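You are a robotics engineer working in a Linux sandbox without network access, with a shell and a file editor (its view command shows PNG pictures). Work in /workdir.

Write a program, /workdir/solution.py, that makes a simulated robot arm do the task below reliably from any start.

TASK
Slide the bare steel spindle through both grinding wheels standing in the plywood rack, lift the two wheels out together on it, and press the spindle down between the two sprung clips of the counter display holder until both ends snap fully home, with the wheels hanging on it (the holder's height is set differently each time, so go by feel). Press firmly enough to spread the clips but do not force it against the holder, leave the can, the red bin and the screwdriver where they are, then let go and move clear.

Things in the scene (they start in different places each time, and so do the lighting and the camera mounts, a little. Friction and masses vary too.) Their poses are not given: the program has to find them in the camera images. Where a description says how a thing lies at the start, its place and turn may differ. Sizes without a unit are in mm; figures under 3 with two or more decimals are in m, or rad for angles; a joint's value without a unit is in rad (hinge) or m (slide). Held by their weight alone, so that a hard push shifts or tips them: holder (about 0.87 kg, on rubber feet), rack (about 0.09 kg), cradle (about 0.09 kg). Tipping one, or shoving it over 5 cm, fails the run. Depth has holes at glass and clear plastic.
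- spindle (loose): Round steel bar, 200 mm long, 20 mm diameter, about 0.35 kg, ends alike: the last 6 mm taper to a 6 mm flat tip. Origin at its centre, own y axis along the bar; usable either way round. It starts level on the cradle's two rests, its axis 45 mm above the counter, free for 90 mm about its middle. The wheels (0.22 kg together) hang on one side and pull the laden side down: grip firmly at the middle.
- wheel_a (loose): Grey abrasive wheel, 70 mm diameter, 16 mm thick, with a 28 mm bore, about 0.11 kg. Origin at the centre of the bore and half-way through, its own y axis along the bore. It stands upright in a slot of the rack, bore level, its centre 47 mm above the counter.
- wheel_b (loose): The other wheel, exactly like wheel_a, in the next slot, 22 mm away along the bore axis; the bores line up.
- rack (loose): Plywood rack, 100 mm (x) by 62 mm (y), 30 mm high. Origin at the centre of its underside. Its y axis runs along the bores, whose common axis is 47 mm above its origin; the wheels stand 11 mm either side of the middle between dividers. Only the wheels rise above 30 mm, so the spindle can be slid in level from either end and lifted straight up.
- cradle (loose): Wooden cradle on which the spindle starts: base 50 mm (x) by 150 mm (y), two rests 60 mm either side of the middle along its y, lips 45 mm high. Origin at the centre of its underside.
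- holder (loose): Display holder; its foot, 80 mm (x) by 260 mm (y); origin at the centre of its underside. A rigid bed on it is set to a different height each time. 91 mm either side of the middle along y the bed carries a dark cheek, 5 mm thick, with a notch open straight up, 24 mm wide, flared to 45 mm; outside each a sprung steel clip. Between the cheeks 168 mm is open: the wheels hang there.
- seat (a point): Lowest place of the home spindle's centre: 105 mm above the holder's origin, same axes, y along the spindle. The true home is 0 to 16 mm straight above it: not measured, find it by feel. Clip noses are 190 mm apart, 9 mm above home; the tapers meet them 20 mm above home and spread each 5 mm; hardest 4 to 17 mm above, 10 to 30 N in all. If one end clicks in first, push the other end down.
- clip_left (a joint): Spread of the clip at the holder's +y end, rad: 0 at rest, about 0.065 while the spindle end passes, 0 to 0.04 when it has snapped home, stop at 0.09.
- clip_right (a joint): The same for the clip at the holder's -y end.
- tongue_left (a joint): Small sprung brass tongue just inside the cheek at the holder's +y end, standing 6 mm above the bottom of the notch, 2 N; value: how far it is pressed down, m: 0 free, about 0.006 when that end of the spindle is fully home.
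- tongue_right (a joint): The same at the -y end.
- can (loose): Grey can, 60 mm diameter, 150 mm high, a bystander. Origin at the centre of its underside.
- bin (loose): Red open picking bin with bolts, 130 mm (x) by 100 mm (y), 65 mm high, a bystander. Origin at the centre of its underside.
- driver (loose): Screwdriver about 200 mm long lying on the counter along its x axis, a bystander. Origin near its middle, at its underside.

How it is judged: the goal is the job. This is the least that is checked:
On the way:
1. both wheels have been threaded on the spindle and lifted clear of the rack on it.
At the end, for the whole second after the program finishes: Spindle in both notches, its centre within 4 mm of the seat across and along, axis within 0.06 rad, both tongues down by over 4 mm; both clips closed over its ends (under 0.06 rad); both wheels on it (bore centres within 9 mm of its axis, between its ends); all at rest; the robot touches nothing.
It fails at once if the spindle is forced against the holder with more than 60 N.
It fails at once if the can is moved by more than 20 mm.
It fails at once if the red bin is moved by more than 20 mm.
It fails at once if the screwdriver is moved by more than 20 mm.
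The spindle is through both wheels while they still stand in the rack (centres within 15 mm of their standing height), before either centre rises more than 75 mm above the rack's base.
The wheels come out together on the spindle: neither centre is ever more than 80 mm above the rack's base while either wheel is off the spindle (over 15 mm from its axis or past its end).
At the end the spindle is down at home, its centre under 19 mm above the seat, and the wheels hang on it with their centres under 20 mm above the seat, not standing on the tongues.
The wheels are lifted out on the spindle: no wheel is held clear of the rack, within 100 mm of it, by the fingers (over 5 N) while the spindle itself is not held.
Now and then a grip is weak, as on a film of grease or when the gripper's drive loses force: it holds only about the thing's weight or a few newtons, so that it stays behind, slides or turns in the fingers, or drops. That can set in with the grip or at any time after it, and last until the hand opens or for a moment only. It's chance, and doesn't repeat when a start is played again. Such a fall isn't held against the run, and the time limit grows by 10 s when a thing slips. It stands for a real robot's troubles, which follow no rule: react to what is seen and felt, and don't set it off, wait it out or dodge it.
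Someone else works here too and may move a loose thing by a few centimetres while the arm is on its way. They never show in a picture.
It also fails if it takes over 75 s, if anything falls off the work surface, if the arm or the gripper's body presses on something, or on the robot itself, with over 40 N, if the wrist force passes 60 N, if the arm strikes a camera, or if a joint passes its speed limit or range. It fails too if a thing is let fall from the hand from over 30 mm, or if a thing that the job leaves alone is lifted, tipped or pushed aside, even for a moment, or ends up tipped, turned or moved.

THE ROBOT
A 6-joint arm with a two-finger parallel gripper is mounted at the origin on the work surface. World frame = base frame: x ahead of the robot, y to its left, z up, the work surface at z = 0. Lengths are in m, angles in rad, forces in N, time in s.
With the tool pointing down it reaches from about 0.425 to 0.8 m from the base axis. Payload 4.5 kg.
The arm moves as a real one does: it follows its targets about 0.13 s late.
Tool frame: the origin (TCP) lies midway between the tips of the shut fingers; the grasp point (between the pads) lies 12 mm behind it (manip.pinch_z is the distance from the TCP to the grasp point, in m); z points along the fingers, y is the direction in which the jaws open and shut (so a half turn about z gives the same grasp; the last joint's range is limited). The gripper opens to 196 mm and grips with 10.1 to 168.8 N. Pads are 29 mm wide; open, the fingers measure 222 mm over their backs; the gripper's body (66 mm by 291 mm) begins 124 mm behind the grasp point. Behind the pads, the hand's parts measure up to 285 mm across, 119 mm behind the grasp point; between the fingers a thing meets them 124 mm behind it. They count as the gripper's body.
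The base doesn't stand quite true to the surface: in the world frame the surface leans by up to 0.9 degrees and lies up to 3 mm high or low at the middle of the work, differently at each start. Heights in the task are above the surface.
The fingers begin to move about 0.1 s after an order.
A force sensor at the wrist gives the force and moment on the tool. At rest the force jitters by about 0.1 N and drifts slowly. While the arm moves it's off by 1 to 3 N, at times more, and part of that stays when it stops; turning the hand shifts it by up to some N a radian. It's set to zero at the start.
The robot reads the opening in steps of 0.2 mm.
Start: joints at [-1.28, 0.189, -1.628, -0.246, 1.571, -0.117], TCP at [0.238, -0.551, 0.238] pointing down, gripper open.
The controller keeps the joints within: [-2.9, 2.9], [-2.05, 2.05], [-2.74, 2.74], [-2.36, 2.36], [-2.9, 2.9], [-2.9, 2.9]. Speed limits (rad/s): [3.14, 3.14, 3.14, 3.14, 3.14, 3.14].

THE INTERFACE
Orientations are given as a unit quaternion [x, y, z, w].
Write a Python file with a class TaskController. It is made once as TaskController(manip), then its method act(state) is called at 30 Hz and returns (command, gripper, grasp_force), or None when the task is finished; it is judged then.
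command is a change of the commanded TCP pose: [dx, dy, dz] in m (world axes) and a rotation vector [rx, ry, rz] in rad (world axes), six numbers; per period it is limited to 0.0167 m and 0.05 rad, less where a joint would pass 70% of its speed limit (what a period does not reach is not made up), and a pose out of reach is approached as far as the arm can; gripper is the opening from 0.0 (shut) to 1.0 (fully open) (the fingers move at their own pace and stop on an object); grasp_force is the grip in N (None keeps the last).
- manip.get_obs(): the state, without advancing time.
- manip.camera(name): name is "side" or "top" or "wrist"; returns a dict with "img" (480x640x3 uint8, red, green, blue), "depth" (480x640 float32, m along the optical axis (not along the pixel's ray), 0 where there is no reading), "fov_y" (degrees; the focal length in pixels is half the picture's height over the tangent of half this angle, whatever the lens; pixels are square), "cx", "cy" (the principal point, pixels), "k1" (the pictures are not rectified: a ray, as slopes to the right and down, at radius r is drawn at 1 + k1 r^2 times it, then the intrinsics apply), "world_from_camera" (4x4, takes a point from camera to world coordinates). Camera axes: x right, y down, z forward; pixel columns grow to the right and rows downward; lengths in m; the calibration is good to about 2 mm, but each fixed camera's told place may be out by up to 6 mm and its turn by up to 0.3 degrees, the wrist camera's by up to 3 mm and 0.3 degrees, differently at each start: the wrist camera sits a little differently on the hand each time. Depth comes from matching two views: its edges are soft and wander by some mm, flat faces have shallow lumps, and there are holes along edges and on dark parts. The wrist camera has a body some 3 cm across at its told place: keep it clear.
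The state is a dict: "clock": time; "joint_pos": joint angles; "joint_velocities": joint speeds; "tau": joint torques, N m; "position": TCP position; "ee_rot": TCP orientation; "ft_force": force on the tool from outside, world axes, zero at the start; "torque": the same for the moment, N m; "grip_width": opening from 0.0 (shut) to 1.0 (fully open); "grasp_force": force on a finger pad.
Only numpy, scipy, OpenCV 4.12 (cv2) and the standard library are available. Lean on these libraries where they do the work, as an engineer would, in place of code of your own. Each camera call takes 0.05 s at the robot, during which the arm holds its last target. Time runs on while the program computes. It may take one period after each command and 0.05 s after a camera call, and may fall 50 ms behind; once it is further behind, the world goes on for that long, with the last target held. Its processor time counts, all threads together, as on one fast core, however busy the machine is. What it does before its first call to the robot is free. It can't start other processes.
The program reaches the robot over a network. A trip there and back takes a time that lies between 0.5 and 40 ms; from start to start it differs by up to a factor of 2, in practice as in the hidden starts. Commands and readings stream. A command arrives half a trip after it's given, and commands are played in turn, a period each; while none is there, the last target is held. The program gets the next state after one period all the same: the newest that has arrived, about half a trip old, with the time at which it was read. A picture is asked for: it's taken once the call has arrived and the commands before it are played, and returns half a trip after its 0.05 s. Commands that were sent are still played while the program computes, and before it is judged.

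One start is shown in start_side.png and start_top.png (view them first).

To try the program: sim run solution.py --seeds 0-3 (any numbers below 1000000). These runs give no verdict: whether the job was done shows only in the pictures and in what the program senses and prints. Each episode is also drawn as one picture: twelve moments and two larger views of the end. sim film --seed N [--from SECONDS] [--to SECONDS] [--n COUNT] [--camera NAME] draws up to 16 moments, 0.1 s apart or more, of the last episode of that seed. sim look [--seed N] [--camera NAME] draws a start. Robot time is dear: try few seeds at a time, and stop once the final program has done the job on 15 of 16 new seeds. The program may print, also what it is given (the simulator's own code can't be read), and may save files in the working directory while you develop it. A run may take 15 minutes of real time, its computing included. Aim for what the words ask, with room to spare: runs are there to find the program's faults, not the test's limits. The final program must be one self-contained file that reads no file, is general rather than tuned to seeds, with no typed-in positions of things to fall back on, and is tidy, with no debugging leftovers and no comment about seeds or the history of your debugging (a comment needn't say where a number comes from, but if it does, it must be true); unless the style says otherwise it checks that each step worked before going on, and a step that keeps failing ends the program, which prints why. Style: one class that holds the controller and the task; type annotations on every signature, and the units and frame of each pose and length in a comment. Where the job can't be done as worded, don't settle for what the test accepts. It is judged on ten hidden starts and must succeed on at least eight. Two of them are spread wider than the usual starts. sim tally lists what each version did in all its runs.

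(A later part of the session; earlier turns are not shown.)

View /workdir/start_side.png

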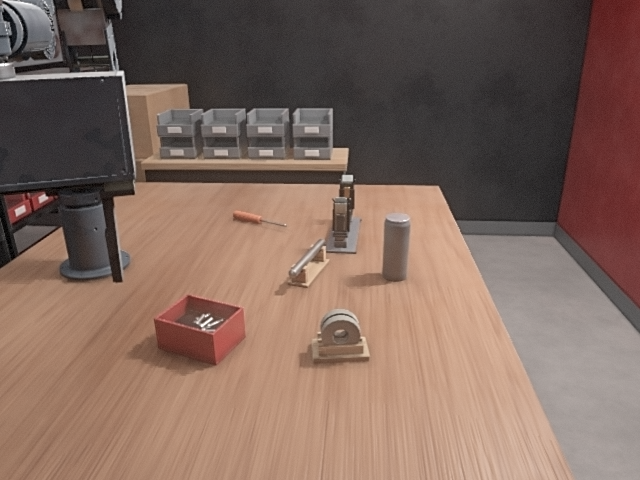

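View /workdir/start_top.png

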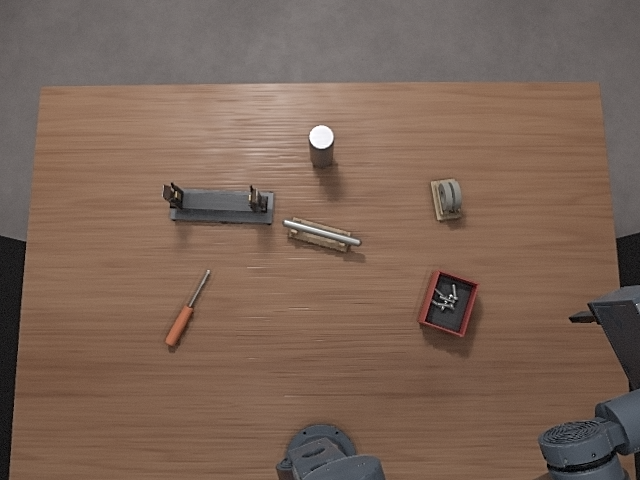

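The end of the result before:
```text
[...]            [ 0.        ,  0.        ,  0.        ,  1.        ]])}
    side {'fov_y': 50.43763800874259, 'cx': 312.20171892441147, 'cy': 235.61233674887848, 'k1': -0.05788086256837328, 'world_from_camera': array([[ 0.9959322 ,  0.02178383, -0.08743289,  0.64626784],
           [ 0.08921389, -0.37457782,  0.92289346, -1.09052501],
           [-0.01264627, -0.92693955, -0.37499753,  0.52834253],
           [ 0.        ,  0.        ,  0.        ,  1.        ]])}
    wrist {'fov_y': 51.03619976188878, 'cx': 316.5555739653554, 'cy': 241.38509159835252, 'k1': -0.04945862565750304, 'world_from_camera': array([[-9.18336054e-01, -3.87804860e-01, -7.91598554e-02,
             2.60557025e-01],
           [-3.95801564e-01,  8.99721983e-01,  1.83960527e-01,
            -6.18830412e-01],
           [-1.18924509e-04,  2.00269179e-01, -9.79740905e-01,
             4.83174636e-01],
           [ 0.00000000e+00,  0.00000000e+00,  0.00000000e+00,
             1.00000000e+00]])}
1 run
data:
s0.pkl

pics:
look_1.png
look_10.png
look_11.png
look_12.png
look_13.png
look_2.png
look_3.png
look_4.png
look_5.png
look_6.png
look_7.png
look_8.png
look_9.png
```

```bash
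cd /workdir; cat > u.py <<'E'
import numpy as np, cv2, pickle
from scipy.spatial.transform import Rotation as R
np.set_printoptions(precision=4,suppress=True,linewidth=160)
def cloud(c):
    f=240/np.tan(np.radians(c['fov_y'])/2)
    v,u=np.mgrid[:480,:640]
    x=(u-c['cx'])/f;y=(v-c['cy'])/f
    a,b=x,y
    for _ in range(6):
        k=1+c['k1']*(a*a+b*b);a=x/k;b=y/k
    d=c['depth'];T=c['world_from_camera']
    return np.dstack([a*d,b*d,d])@T[:3,:3].T+T[:3,3], d>0
def hm(P,ok,lo=-.01,hi=.16):
    im=cv2.applyColorMap(np.clip((P[...,2]-lo)/(hi-lo)*255,0,255).astype(np.uint8),cv2.COLORMAP_TURBO);im[~ok]=0;return im
E
python3 -c "
from u import *
d=pickle.load(open('data/s0.pkl','rb'))
st=d['st'];Rt=R.from_quat(st['ee_rot']).as_matrix();T=d['wrist']['world_from_camera']
print(Rt);print(Rt.T@T[:3,:3],Rt.T@(T[:3,3]-st['position']))
P,ok=cloud(d['top'])
a=cv2.resize(hm(P,ok)[120:360,160:480],None,fx=4,fy=4,interpolation=0)
b=cv2.resize(d['top']['img'][120:360,160:480,::-1],None,fx=4,fy=4,interpolation=2)
cv2.imwrite('m.png',np.vstack([a,b]))
print(P[380:400,150:250,2].std(),P[380:400,150:250,2].mean())
P,ok=cloud(d['wrist']);print(P[100:200,150:450,2].std(),P[100:200,150:450,2].mean())
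P2,ok2=cloud(d['side'])
cv2.imwrite('m2.png',np.hstack([hm(P,ok,-.01,.3),hm(P2,ok2)]))
"
```

View /workdir/m.png

View /workdir/m2.png

```text
[[ 0.3966 -0.918  -0.0003]
 [-0.918  -0.3966  0.0011]
 [-0.0012 -0.0001 -1.    ]]
[[-0.0009 -0.98   -0.1991]
 [ 1.     -0.0009 -0.0002]
 [-0.     -0.1991  0.98  ]] [ 0.0715  0.0063 -0.2453]
0.09536088816494316 0.009450306502395946
0.02841307733263031 -0.0002769731805817432
```

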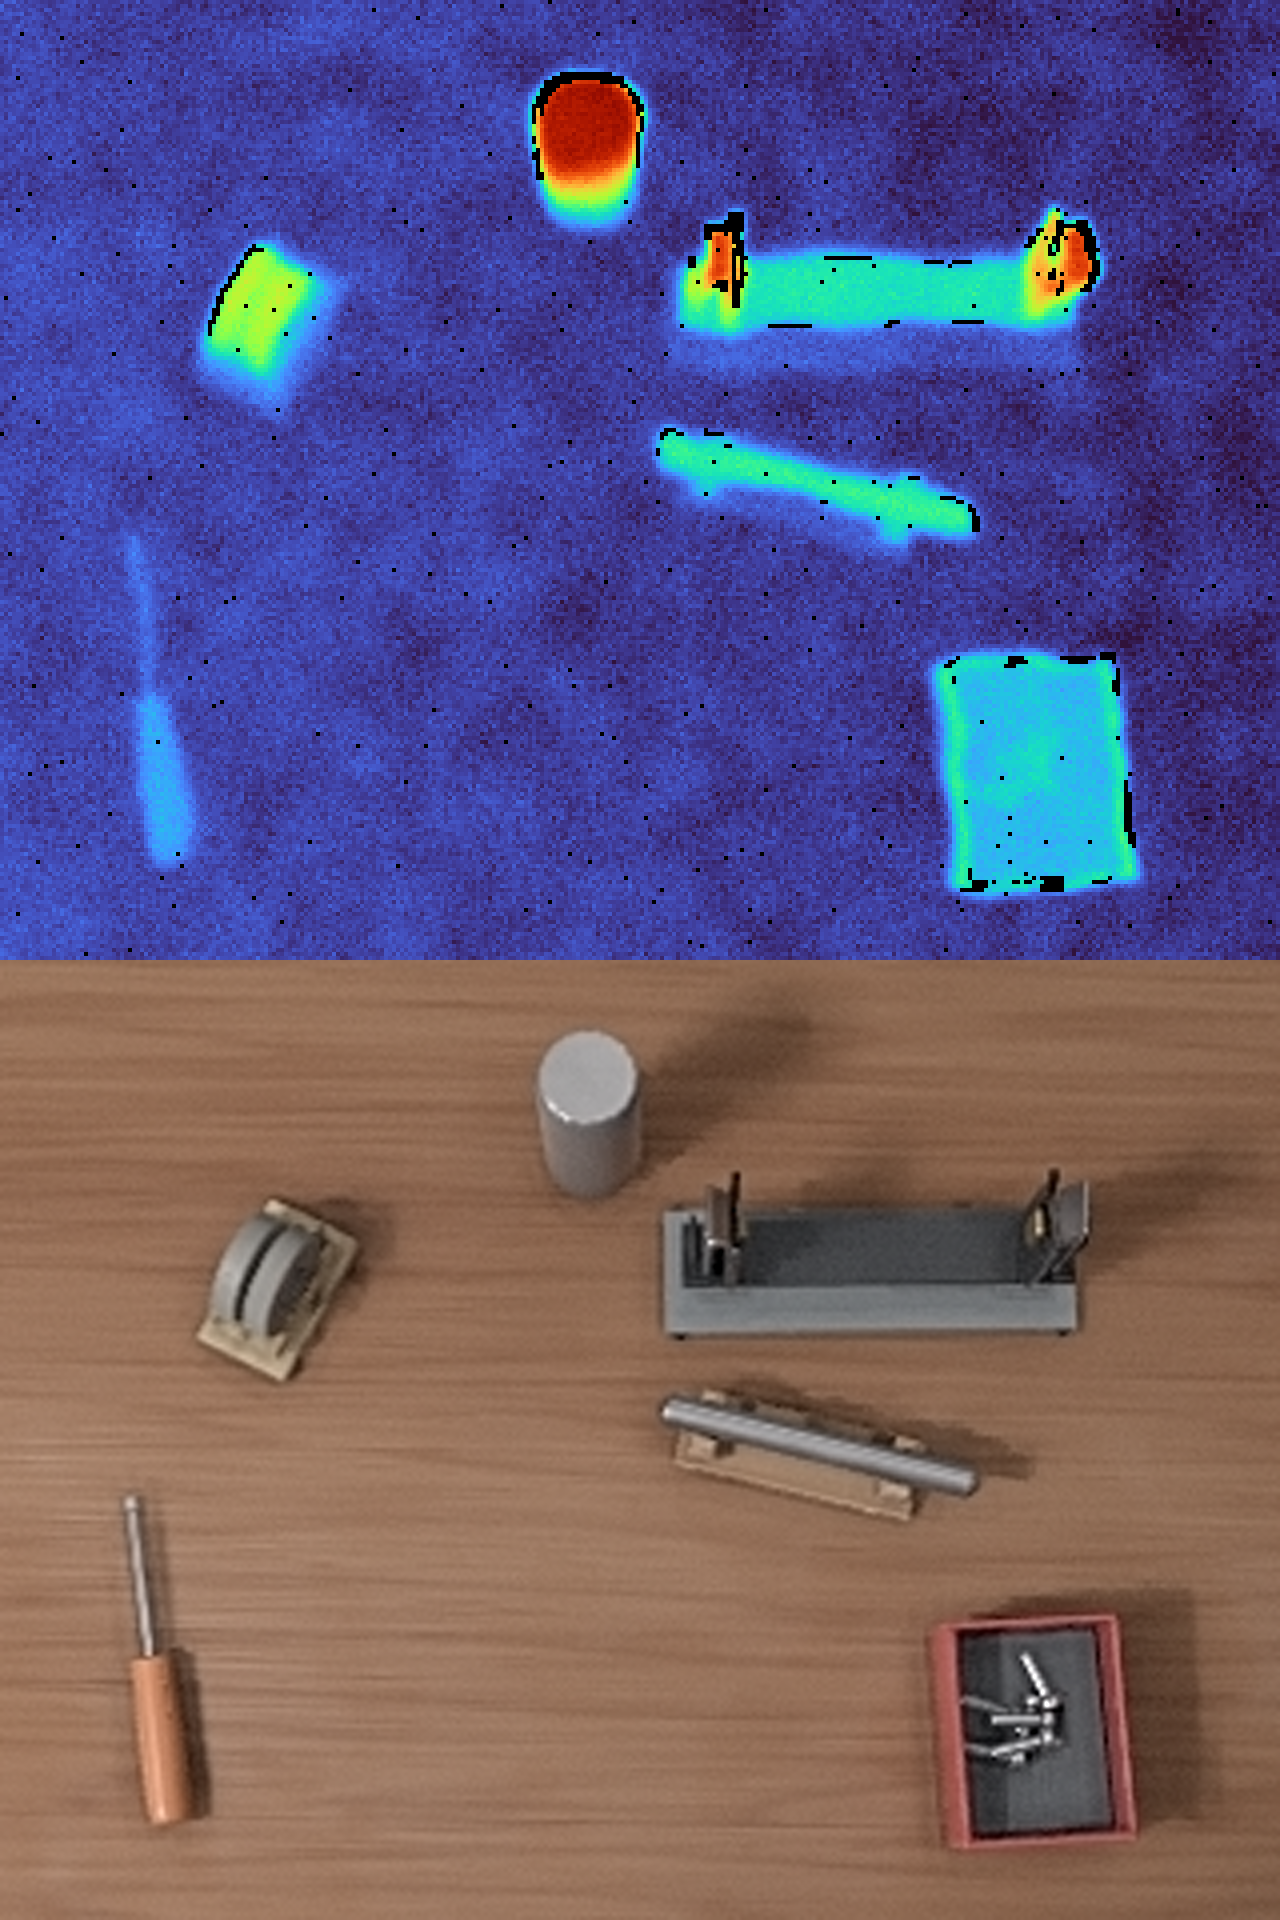

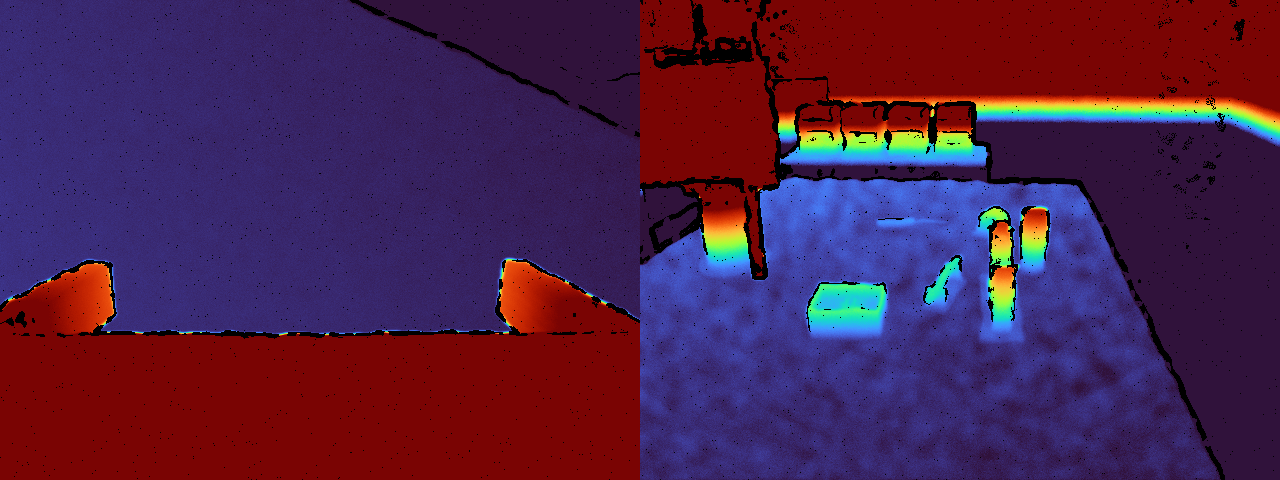

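```bash
cd /workdir; python3 -c "
from u import *
d=pickle.load(open('data/s0.pkl','rb'))
P,ok=cloud(d['top'])
for n,(u,v) in dict(rack=(265,300),s0=(680,447),s1=(960,520),h0=(720,260),h1=(1075,255),hb0=(780,295),hb1=(1000,290),can=(590,125)).items(): print(n,P[120+v//4,160+u//4])
"
cat > p1.py <<'E'
import numpy as np, pickle, time, os
from scipy.spatial.transform import Rotation as R
def down(yaw): return R.from_euler('z',yaw)*R.from_euler('x',np.pi)
class TaskController:
    def __init__(s,m):
        s.m=m; s.g=s.run(); s.log=[]; s.pics=[]; s.grip=1.
    def act(s,st):
        s.st=st; s.log.append(st)
        try: c=next(s.g)
        except StopIteration:
            pickle.dump((s.log,s.pics),open('data/p1.pkl','wb')); return None
        st['cmd']=s.p.copy()
        return c,s.grip,60
    def move(s,p,yaw):
        p=np.array(p);p0=s.p.copy();y0=s.yaw
        T=max(np.linalg.norm(p-p0)/.35*1.5,abs(yaw-y0)/1.3*1.5,.5);n=int(T*30)
        for i in range(1,n+1):
            t=i/n;a=t*t*(3-2*t)
            q=p0+a*(p-p0);s.yaw=y0+a*(yaw-y0);r=down(s.yaw)
            c=np.r_[q-s.p,(r*s.r.inv()).as_rotvec()];s.p=q;s.r=r
            yield c
        for i in range(12): yield np.zeros(6)
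        c=s.m.camera('wrist');c['st']=s.st;s.pics.append(c)
        print(round(s.st['clock'],2),np.round(s.st['position']-s.p,4),np.round((R.from_quat(s.st['ee_rot'])*s.r.inv()).as_rotvec(),4),s.st['joint_pos'].round(2),s.st['ft_force'].round(2))
    def run(s):
        s.p=s.st['position'].copy();s.r=R.from_quat(s.st['ee_rot']);s.yaw=-1.163
        yield from s.move([.5,-.3,.26],-1.3)
        yield from s.move([.61,-.13,.26],-1.57)
        yield from s.move([.61,-.17,.19],-1.57)
        yield from s.move([.61,-.17,.19],0)
        yield from s.move([.56,-.17,.22],0)
        yield from s.move([.61,-.17,.19],1.57)
        s.grip=.35
        yield from s.move([.50,-.16,.2],1.32)
        yield from s.move([.50,-.13,.12],1.32)
        yield from s.move([.50,-.13,.2],1.32)
        yield from s.move([.62,.10,.2],1.1)
        yield from s.move([.56,.08,.12],1.1)
        yield from s.move([.54,.06,.06],1.1)
E

```

```text
rack [0.6412 0.2001 0.0763]
s0 [ 0.5597 -0.0507  0.0536]
s1 [ 0.5146 -0.2182  0.0572]
h0 [ 0.6537 -0.072   0.1292]
h1 [ 0.6584 -0.2726  0.1365]
hb0 [ 0.6566 -0.1115  0.046 ]
hb1 [ 0.6605 -0.247   0.0455]
can [0.728  0.0043 0.1485]
```

```bash
cd /workdir; python3 - <<'E'
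s=open('p1.py').read()
s=s[:s.index("        yield from s.move([.5,-.3")]+'''        yield from s.move([.55,-.35,.26],-1.3)
        yield from s.move([.656,-.13,.26],-1.57)
        yield from s.move([.656,-.175,.20],-1.57)
        yield from s.move([.62,-.175,.22],0)
        yield from s.move([.656,-.175,.20],1.57)
        s.grip=.35
        yield from s.move([.52,-.19,.2],1.31)
        yield from s.move([.537,-.134,.10],1.31)
        yield from s.move([.537,-.134,.2],1.31)
        yield from s.move([.61,.15,.2],1.07)
        yield from s.move([.59,.11,.11],1.07)
        yield from s.move([.575,.08,.045],1.07)
        yield from s.move([.575,.08,.3],1.07)
        yield from s.move([.43,.0,.3],1.07)
        yield from s.move([.40,.0,.2],1.07)
'''
open('p1.py','w').write(s)
E
sim run p1.py --seeds 0
python3 -c "
from u import *
log,pics=pickle.load(open('data/p1.pkl','rb'))
im=[pics[i]['img'][:340,:,::-1] for i in (1,2,3,4,5,6,8,9,10)]
h=[hm(*cloud(pics[i]))[:340] for i in (1,2,3,4,5,6,8,9,10)]
cv2.imwrite('m.png',np.vstack([np.hstack(x[i*3:i*3+3]) for i in range(3) for x in (im,h)]))"
```

View /workdir/m.png

```text
seed 0: ran (20.57 s)
  peaks (forces smoothed over 0.04 s; joint_speed as a share of its limit): {'wrist_N': 3.96, 'joint_speed': 0.42}
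  printed:
    1.97 [-0.0001 -0.0006  0.0006] [-0.0013 -0.0003 -0.0004] [-0.67  0.32 -1.39 -0.14  1.57  0.63] [ 0.31 -0.06 -0.19]
    3.46 [ 0.     -0.0008  0.0006] [-0.0015  0.0001 -0.0005] [-0.3   0.36 -1.33 -0.12  1.57  1.27] [ 0.75 -0.35  0.03]
    4.42 [ 0.0003 -0.0002  0.001 ] [-0.0017 -0.0004  0.0001] [-0.36  0.42 -1.43 -0.29  1.57  1.21] [ 0.89 -0.13 -0.11]
    6.69 [ 0.0002 -0.0004  0.0003] [-0.0002 -0.0011 -0.0001] [-0.38  0.32 -1.52 -0.27  1.57 -0.38] [-2.29 -0.84  0.02]
    8.96 [-0.0001 -0.0005  0.0006] [ 0.0012 -0.     -0.0003] [-0.37  0.42 -1.43 -0.28  1.57 -1.93] [-1.83 -4.32  0.07]
    9.98 [ 0.0006 -0.      0.0003] [ 0.0017 -0.0003  0.001 ] [-0.48  0.1  -1.86 -0.39  1.57 -1.79] [-2.21 -3.86  0.07]
    10.95 [ 0.0004 -0.0009  0.0013] [ 0.0005 -0.0018 -0.0006] [-0.37  0.25 -2.05 -0.73  1.57 -1.68] [-2.27 -3.9   0.16]
    11.92 [-0.0002 -0.0003 -0.0004] [ 0.0015  0.001  -0.0001] [-0.37  0.1  -1.86 -0.39  1.57 -1.68] [-1.98 -3.92  0.01]
    13.62 [ 0.0001 -0.0006  0.0008] [ 0.0012 -0.0011 -0.0004] [ 0.13  0.29 -1.62 -0.34  1.57 -0.94] [-2.74 -3.35  0.05]
    14.57 [ 0.0005 -0.      0.0011] [ 0.001  -0.0016  0.0001] [ 0.07  0.34 -1.88 -0.65  1.57 -1.  ] [-2.55 -3.42  0.16]
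    15.54 [ 0.0004 -0.0003  0.0009] [ 0.001  -0.0014  0.    ] [ 0.02  0.43 -2.03 -0.89  1.57 -1.05] [-2.59 -3.41  0.11]
    17.07 [-0.     -0.0004 -0.0002] [ 0.0009  0.0005 -0.0001] [ 0.02  0.11 -1.52 -0.06  1.57 -1.05] [-2.43 -3.43  0.03]
    18.24 [ 0.0004 -0.0004  0.0005] [ 0.0008 -0.0007  0.0002] [-0.17 -0.3  -1.88 -0.01  1.57 -1.24] [-2.47 -3.4  -0.01]
    19.2 [ 0.0003 -0.0004  0.0008] [ 0.0007 -0.001  -0.    ] [-0.18 -0.34 -2.24 -0.32  1.57 -1.25] [-2.47 -3.45  0.22]
seed 0 drawn, picture: /workdir/pics/film_2_0.png
1 run
```

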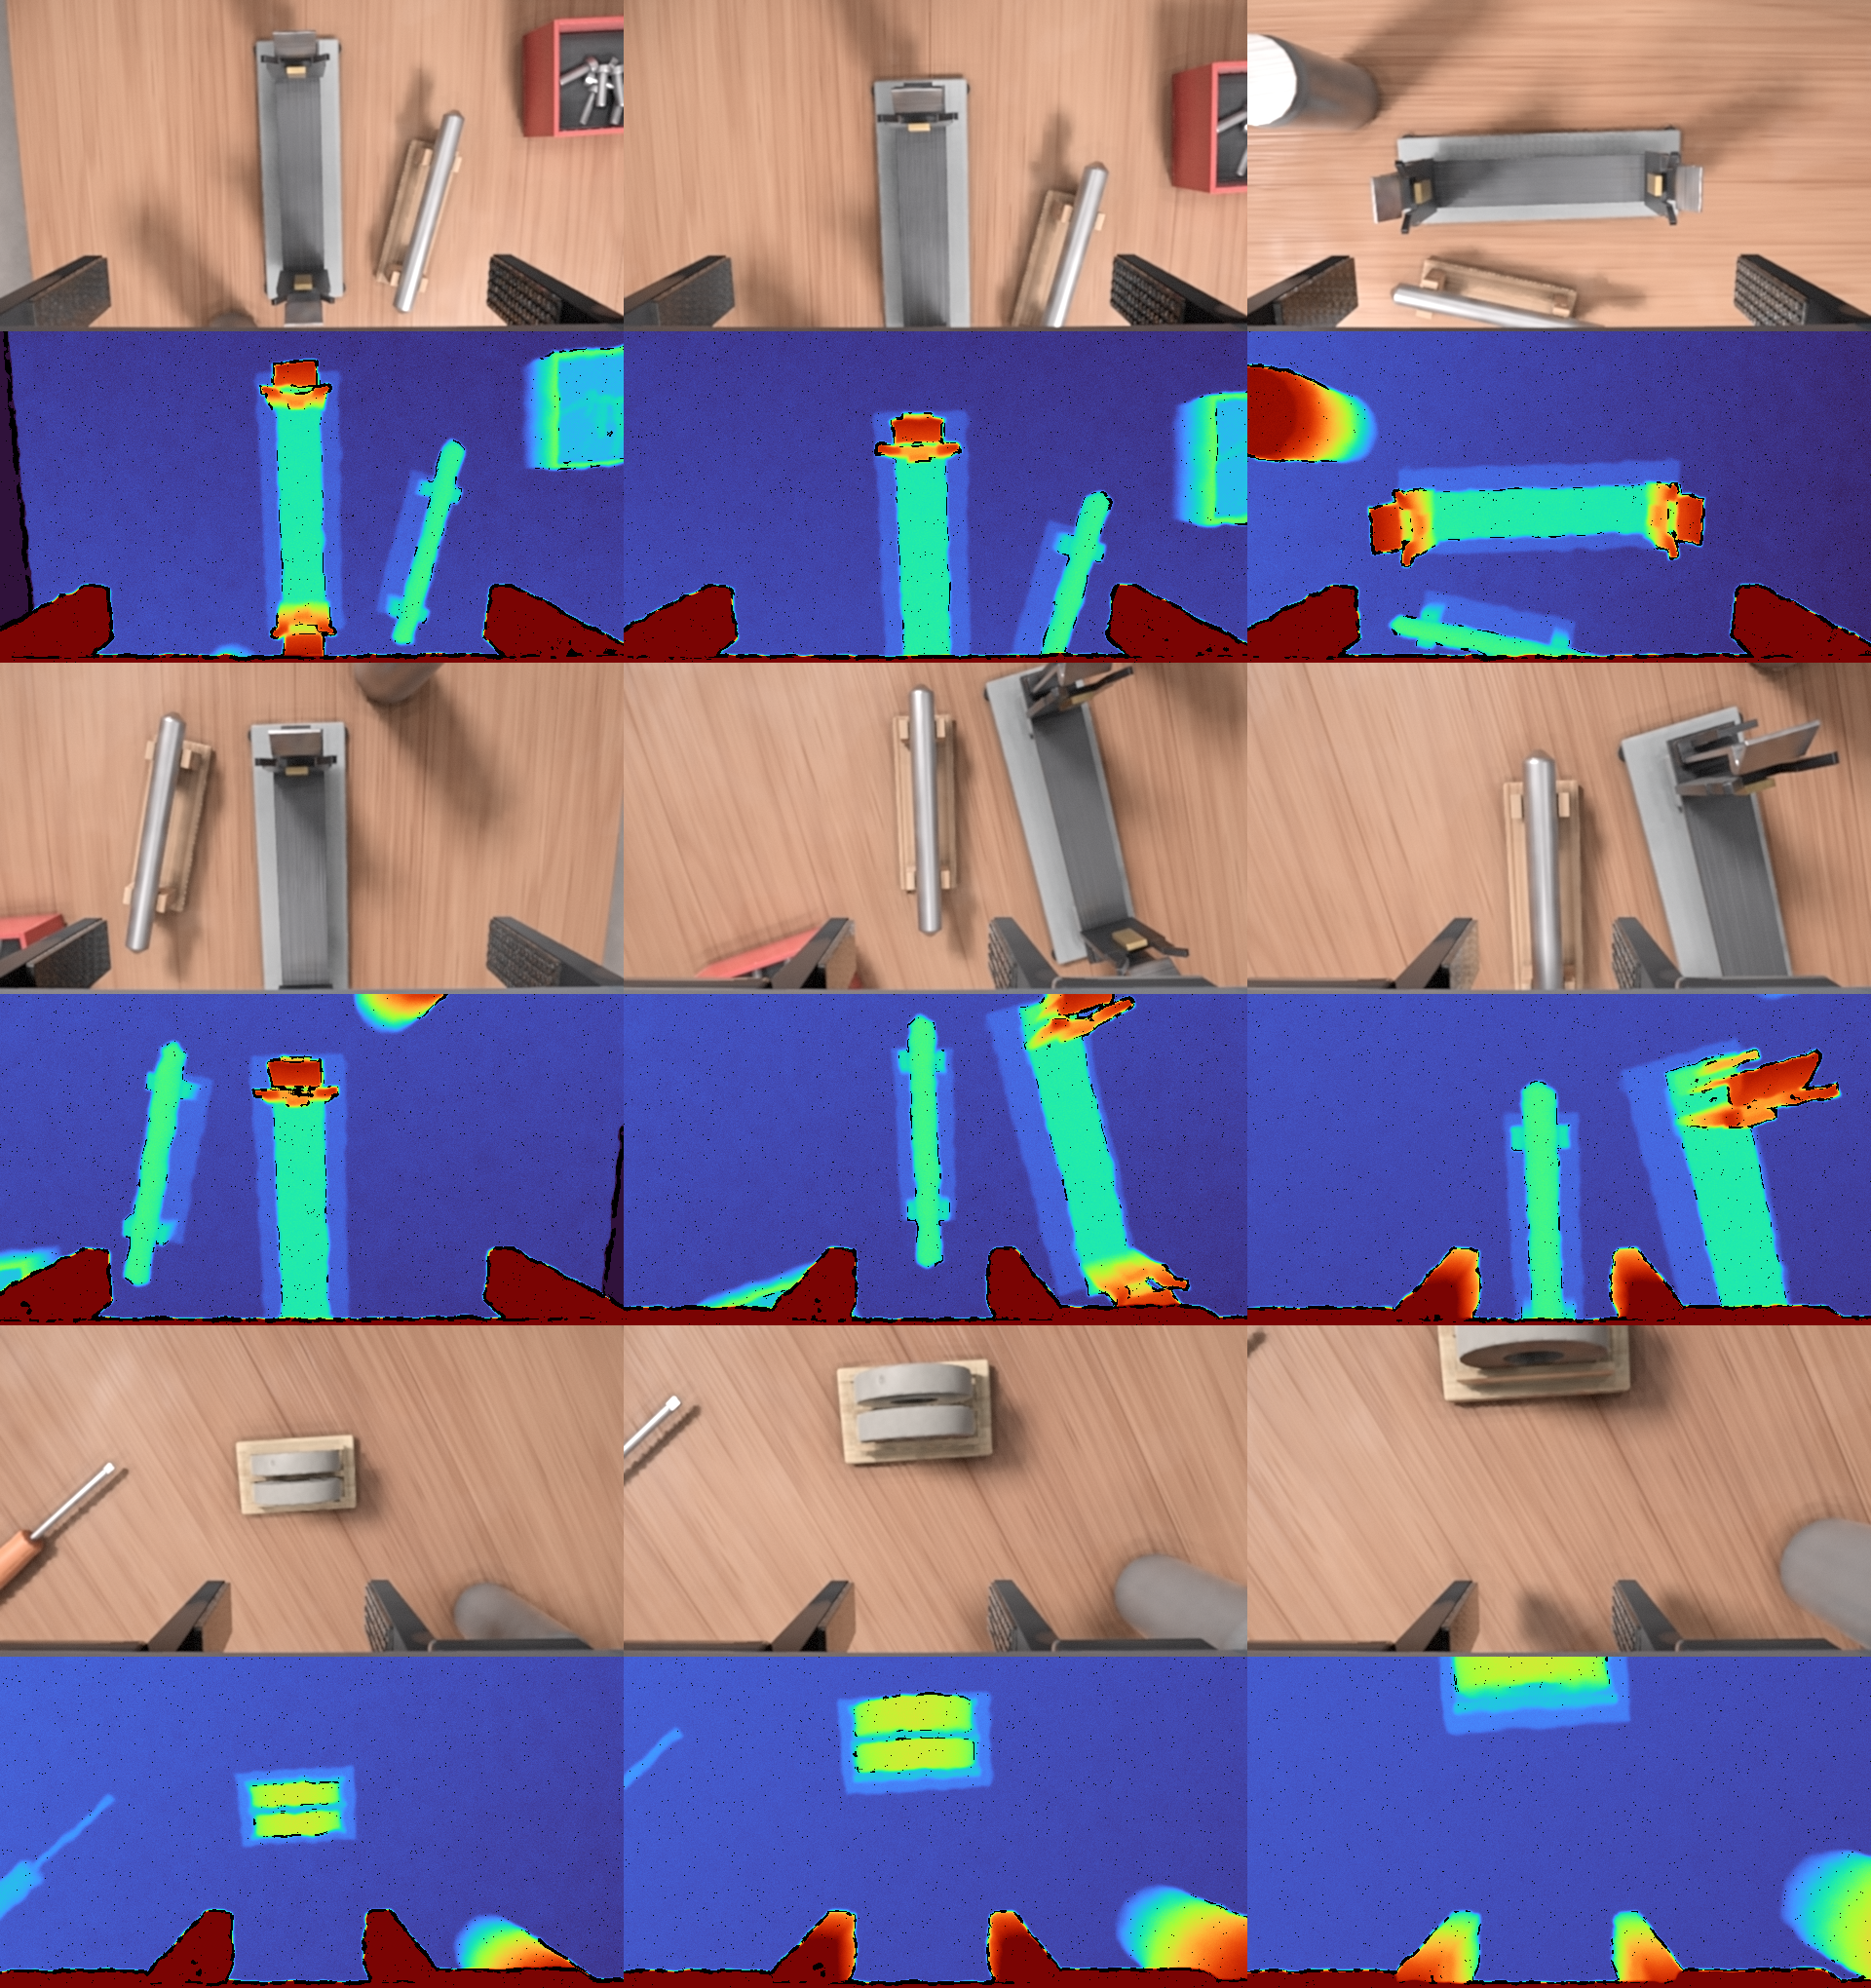

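```bash
cd /workdir; cat >> u.py <<'E'
from scipy.optimize import least_squares
def plane(P,ok):
    Q=P[ok][::7];Q=Q[np.abs(Q[:,2])<.02];A=np.c_[Q[:,:2],np.ones(len(Q))];k=np.ones(len(Q),bool)
    for t in (.006,.003,.002,.0015):
        w=np.linalg.lstsq(A[k],Q[k,2],rcond=None)[0];k=np.abs(A@w-Q[:,2])<t
    return w,(A@w-Q[:,2])[k].std()
def scat(a,b,col,ra,rb,s=5000):
    im=np.full((int((rb[1]-rb[0])*s),int((ra[1]-ra[0])*s),3),255,np.uint8)
    for x in np.arange(np.ceil(ra[0]*100),ra[1]*100):
        X=int((x/100-ra[0])*s);im[:,X:X+1]=(255,220,200);cv2.putText(im,str(int(x*10)),(X,12),0,.35,(0,0,0))
    for y in np.arange(np.ceil(rb[0]*100),rb[1]*100):
        Y=int((rb[1]-y/100)*s);im[Y:Y+1]=(255,220,200);cv2.putText(im,str(int(y*10)),(0,Y),0,.35,(0,0,0))
    X=((a-ra[0])*s).astype(int);Y=((rb[1]-b)*s).astype(int);k=(X>=0)&(X<im.shape[1]-1)&(Y>=0)&(Y<im.shape[0]-1)
    for i in (0,1):
        for j in (0,1): im[Y[k]+i,X[k]+j]=col[k]
    return im
E
python3 -c "
from u import *
log,pics=pickle.load(open('data/p1.pkl','rb'))
for i,c in enumerate(pics):
    st=c['st'];Rt=R.from_quat(st['ee_rot']).as_matrix();T=c['world_from_camera']
    w,s=plane(*cloud(c));print(i,w,w@[.6,0,1],s,Rt.T@(T[:3,3]-st['position']))
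z=lambda i,a,b,c,d,k:cv2.resize(pics[i]['img'][a:b,c:d,::-1],None,fx=k,fy=k,interpolation=2)
cv2.imwrite('m.png',np.vstack([z(3,110,250,110,490,5),np.hstack([z(6,0,140,360,550,5),z(9,20,160,210,400,5)]),np.hstack([z(2,60,160,200,390,5),z(10,0,100,195,385,5)])]))
ims=[]
for i in (3,):
    P,ok=cloud(pics[i]);w,s=plane(P,ok);Q=P[ok];col=pics[i]['img'][ok][:,::-1]
    Q[:,2]-=Q[:,:2]@w[:2]+w[2];Q[:,:2]-=[.656,-.175]
    k=np.abs(Q[:,0])<.012
    ims.append(scat(Q[k,1],Q[k,2],col[k],(-.16,.16),(-.01,.17)))
    k=Q[:,2]>.03
    ims.append(scat(Q[k,1],Q[k,0],col[k],(-.16,.16),(-.05,.05)))
    k=(np.abs(np.abs(Q[:,1])-.091)<.008)
    ims.append(scat(Q[k,0]+np.sign(Q[k,1])*.07,Q[k,2],col[k],(-.16,.16),(.05,.17)))
cv2.imwrite('m2.png',np.vstack(ims))
"
```

View /workdir/m.png

View /workdir/m2.png

```text
0 [0.006  0.0159 0.0022] 0.00582572830319006 0.0007352991696404551 [ 0.0716  0.0063 -0.2453]
1 [0.0041 0.0154 0.001 ] 0.003464101714587035 0.0007342557040336017 [ 0.0716  0.0063 -0.2453]
2 [0.0045 0.0153 0.0011] 0.003841294364187015 0.0007103681801710007 [ 0.0716  0.0063 -0.2453]
3 [-0.0005  0.0186  0.005 ] 0.00473182541340968 0.0007211229853574404 [ 0.0715  0.0063 -0.2453]
4 [-0.0037  0.0134  0.0062] 0.004050913587043931 0.0007107439332854309 [ 0.0716  0.0063 -0.2453]
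5 [-0.0029  0.0143  0.0057] 0.003960044461446256 0.000710798922988346 [ 0.0715  0.0063 -0.2453]
6 [-0.0036  0.0143  0.0058] 0.0036968894360548806 0.0006727491787547081 [ 0.0716  0.0063 -0.2452]
7 [-0.0035  0.0145  0.0057] 0.003625175633656425 0.0007101898793845055 [ 0.0716  0.0063 -0.2453]
8 [-0.0066  0.0153  0.006 ] 0.0019972850258537607 0.0007094701703965591 [ 0.0716  0.0063 -0.2452]
9 [-0.0062  0.0153  0.006 ] 0.002240414196856483 0.0006716369312857838 [ 0.0715  0.0063 -0.2453]
10 [-0.0059  0.0154  0.0059] 0.002365215005884399 0.0006425127244544873 [ 0.0716  0.0063 -0.2453]
11 [-0.0058  0.0154  0.0056] 0.00215514266192552 0.0007493592500498979 [ 0.0716  0.0062 -0.2453]
12 [-0.0047  0.0155  0.0051] 0.0022237897585169002 0.0007481612830389117 [ 0.0716  0.0063 -0.2453]
13 [-0.0047  0.0154  0.0051] 0.0022982393014459664 0.0007082336721346758 [ 0.0715  0.0063 -0.2453]
```

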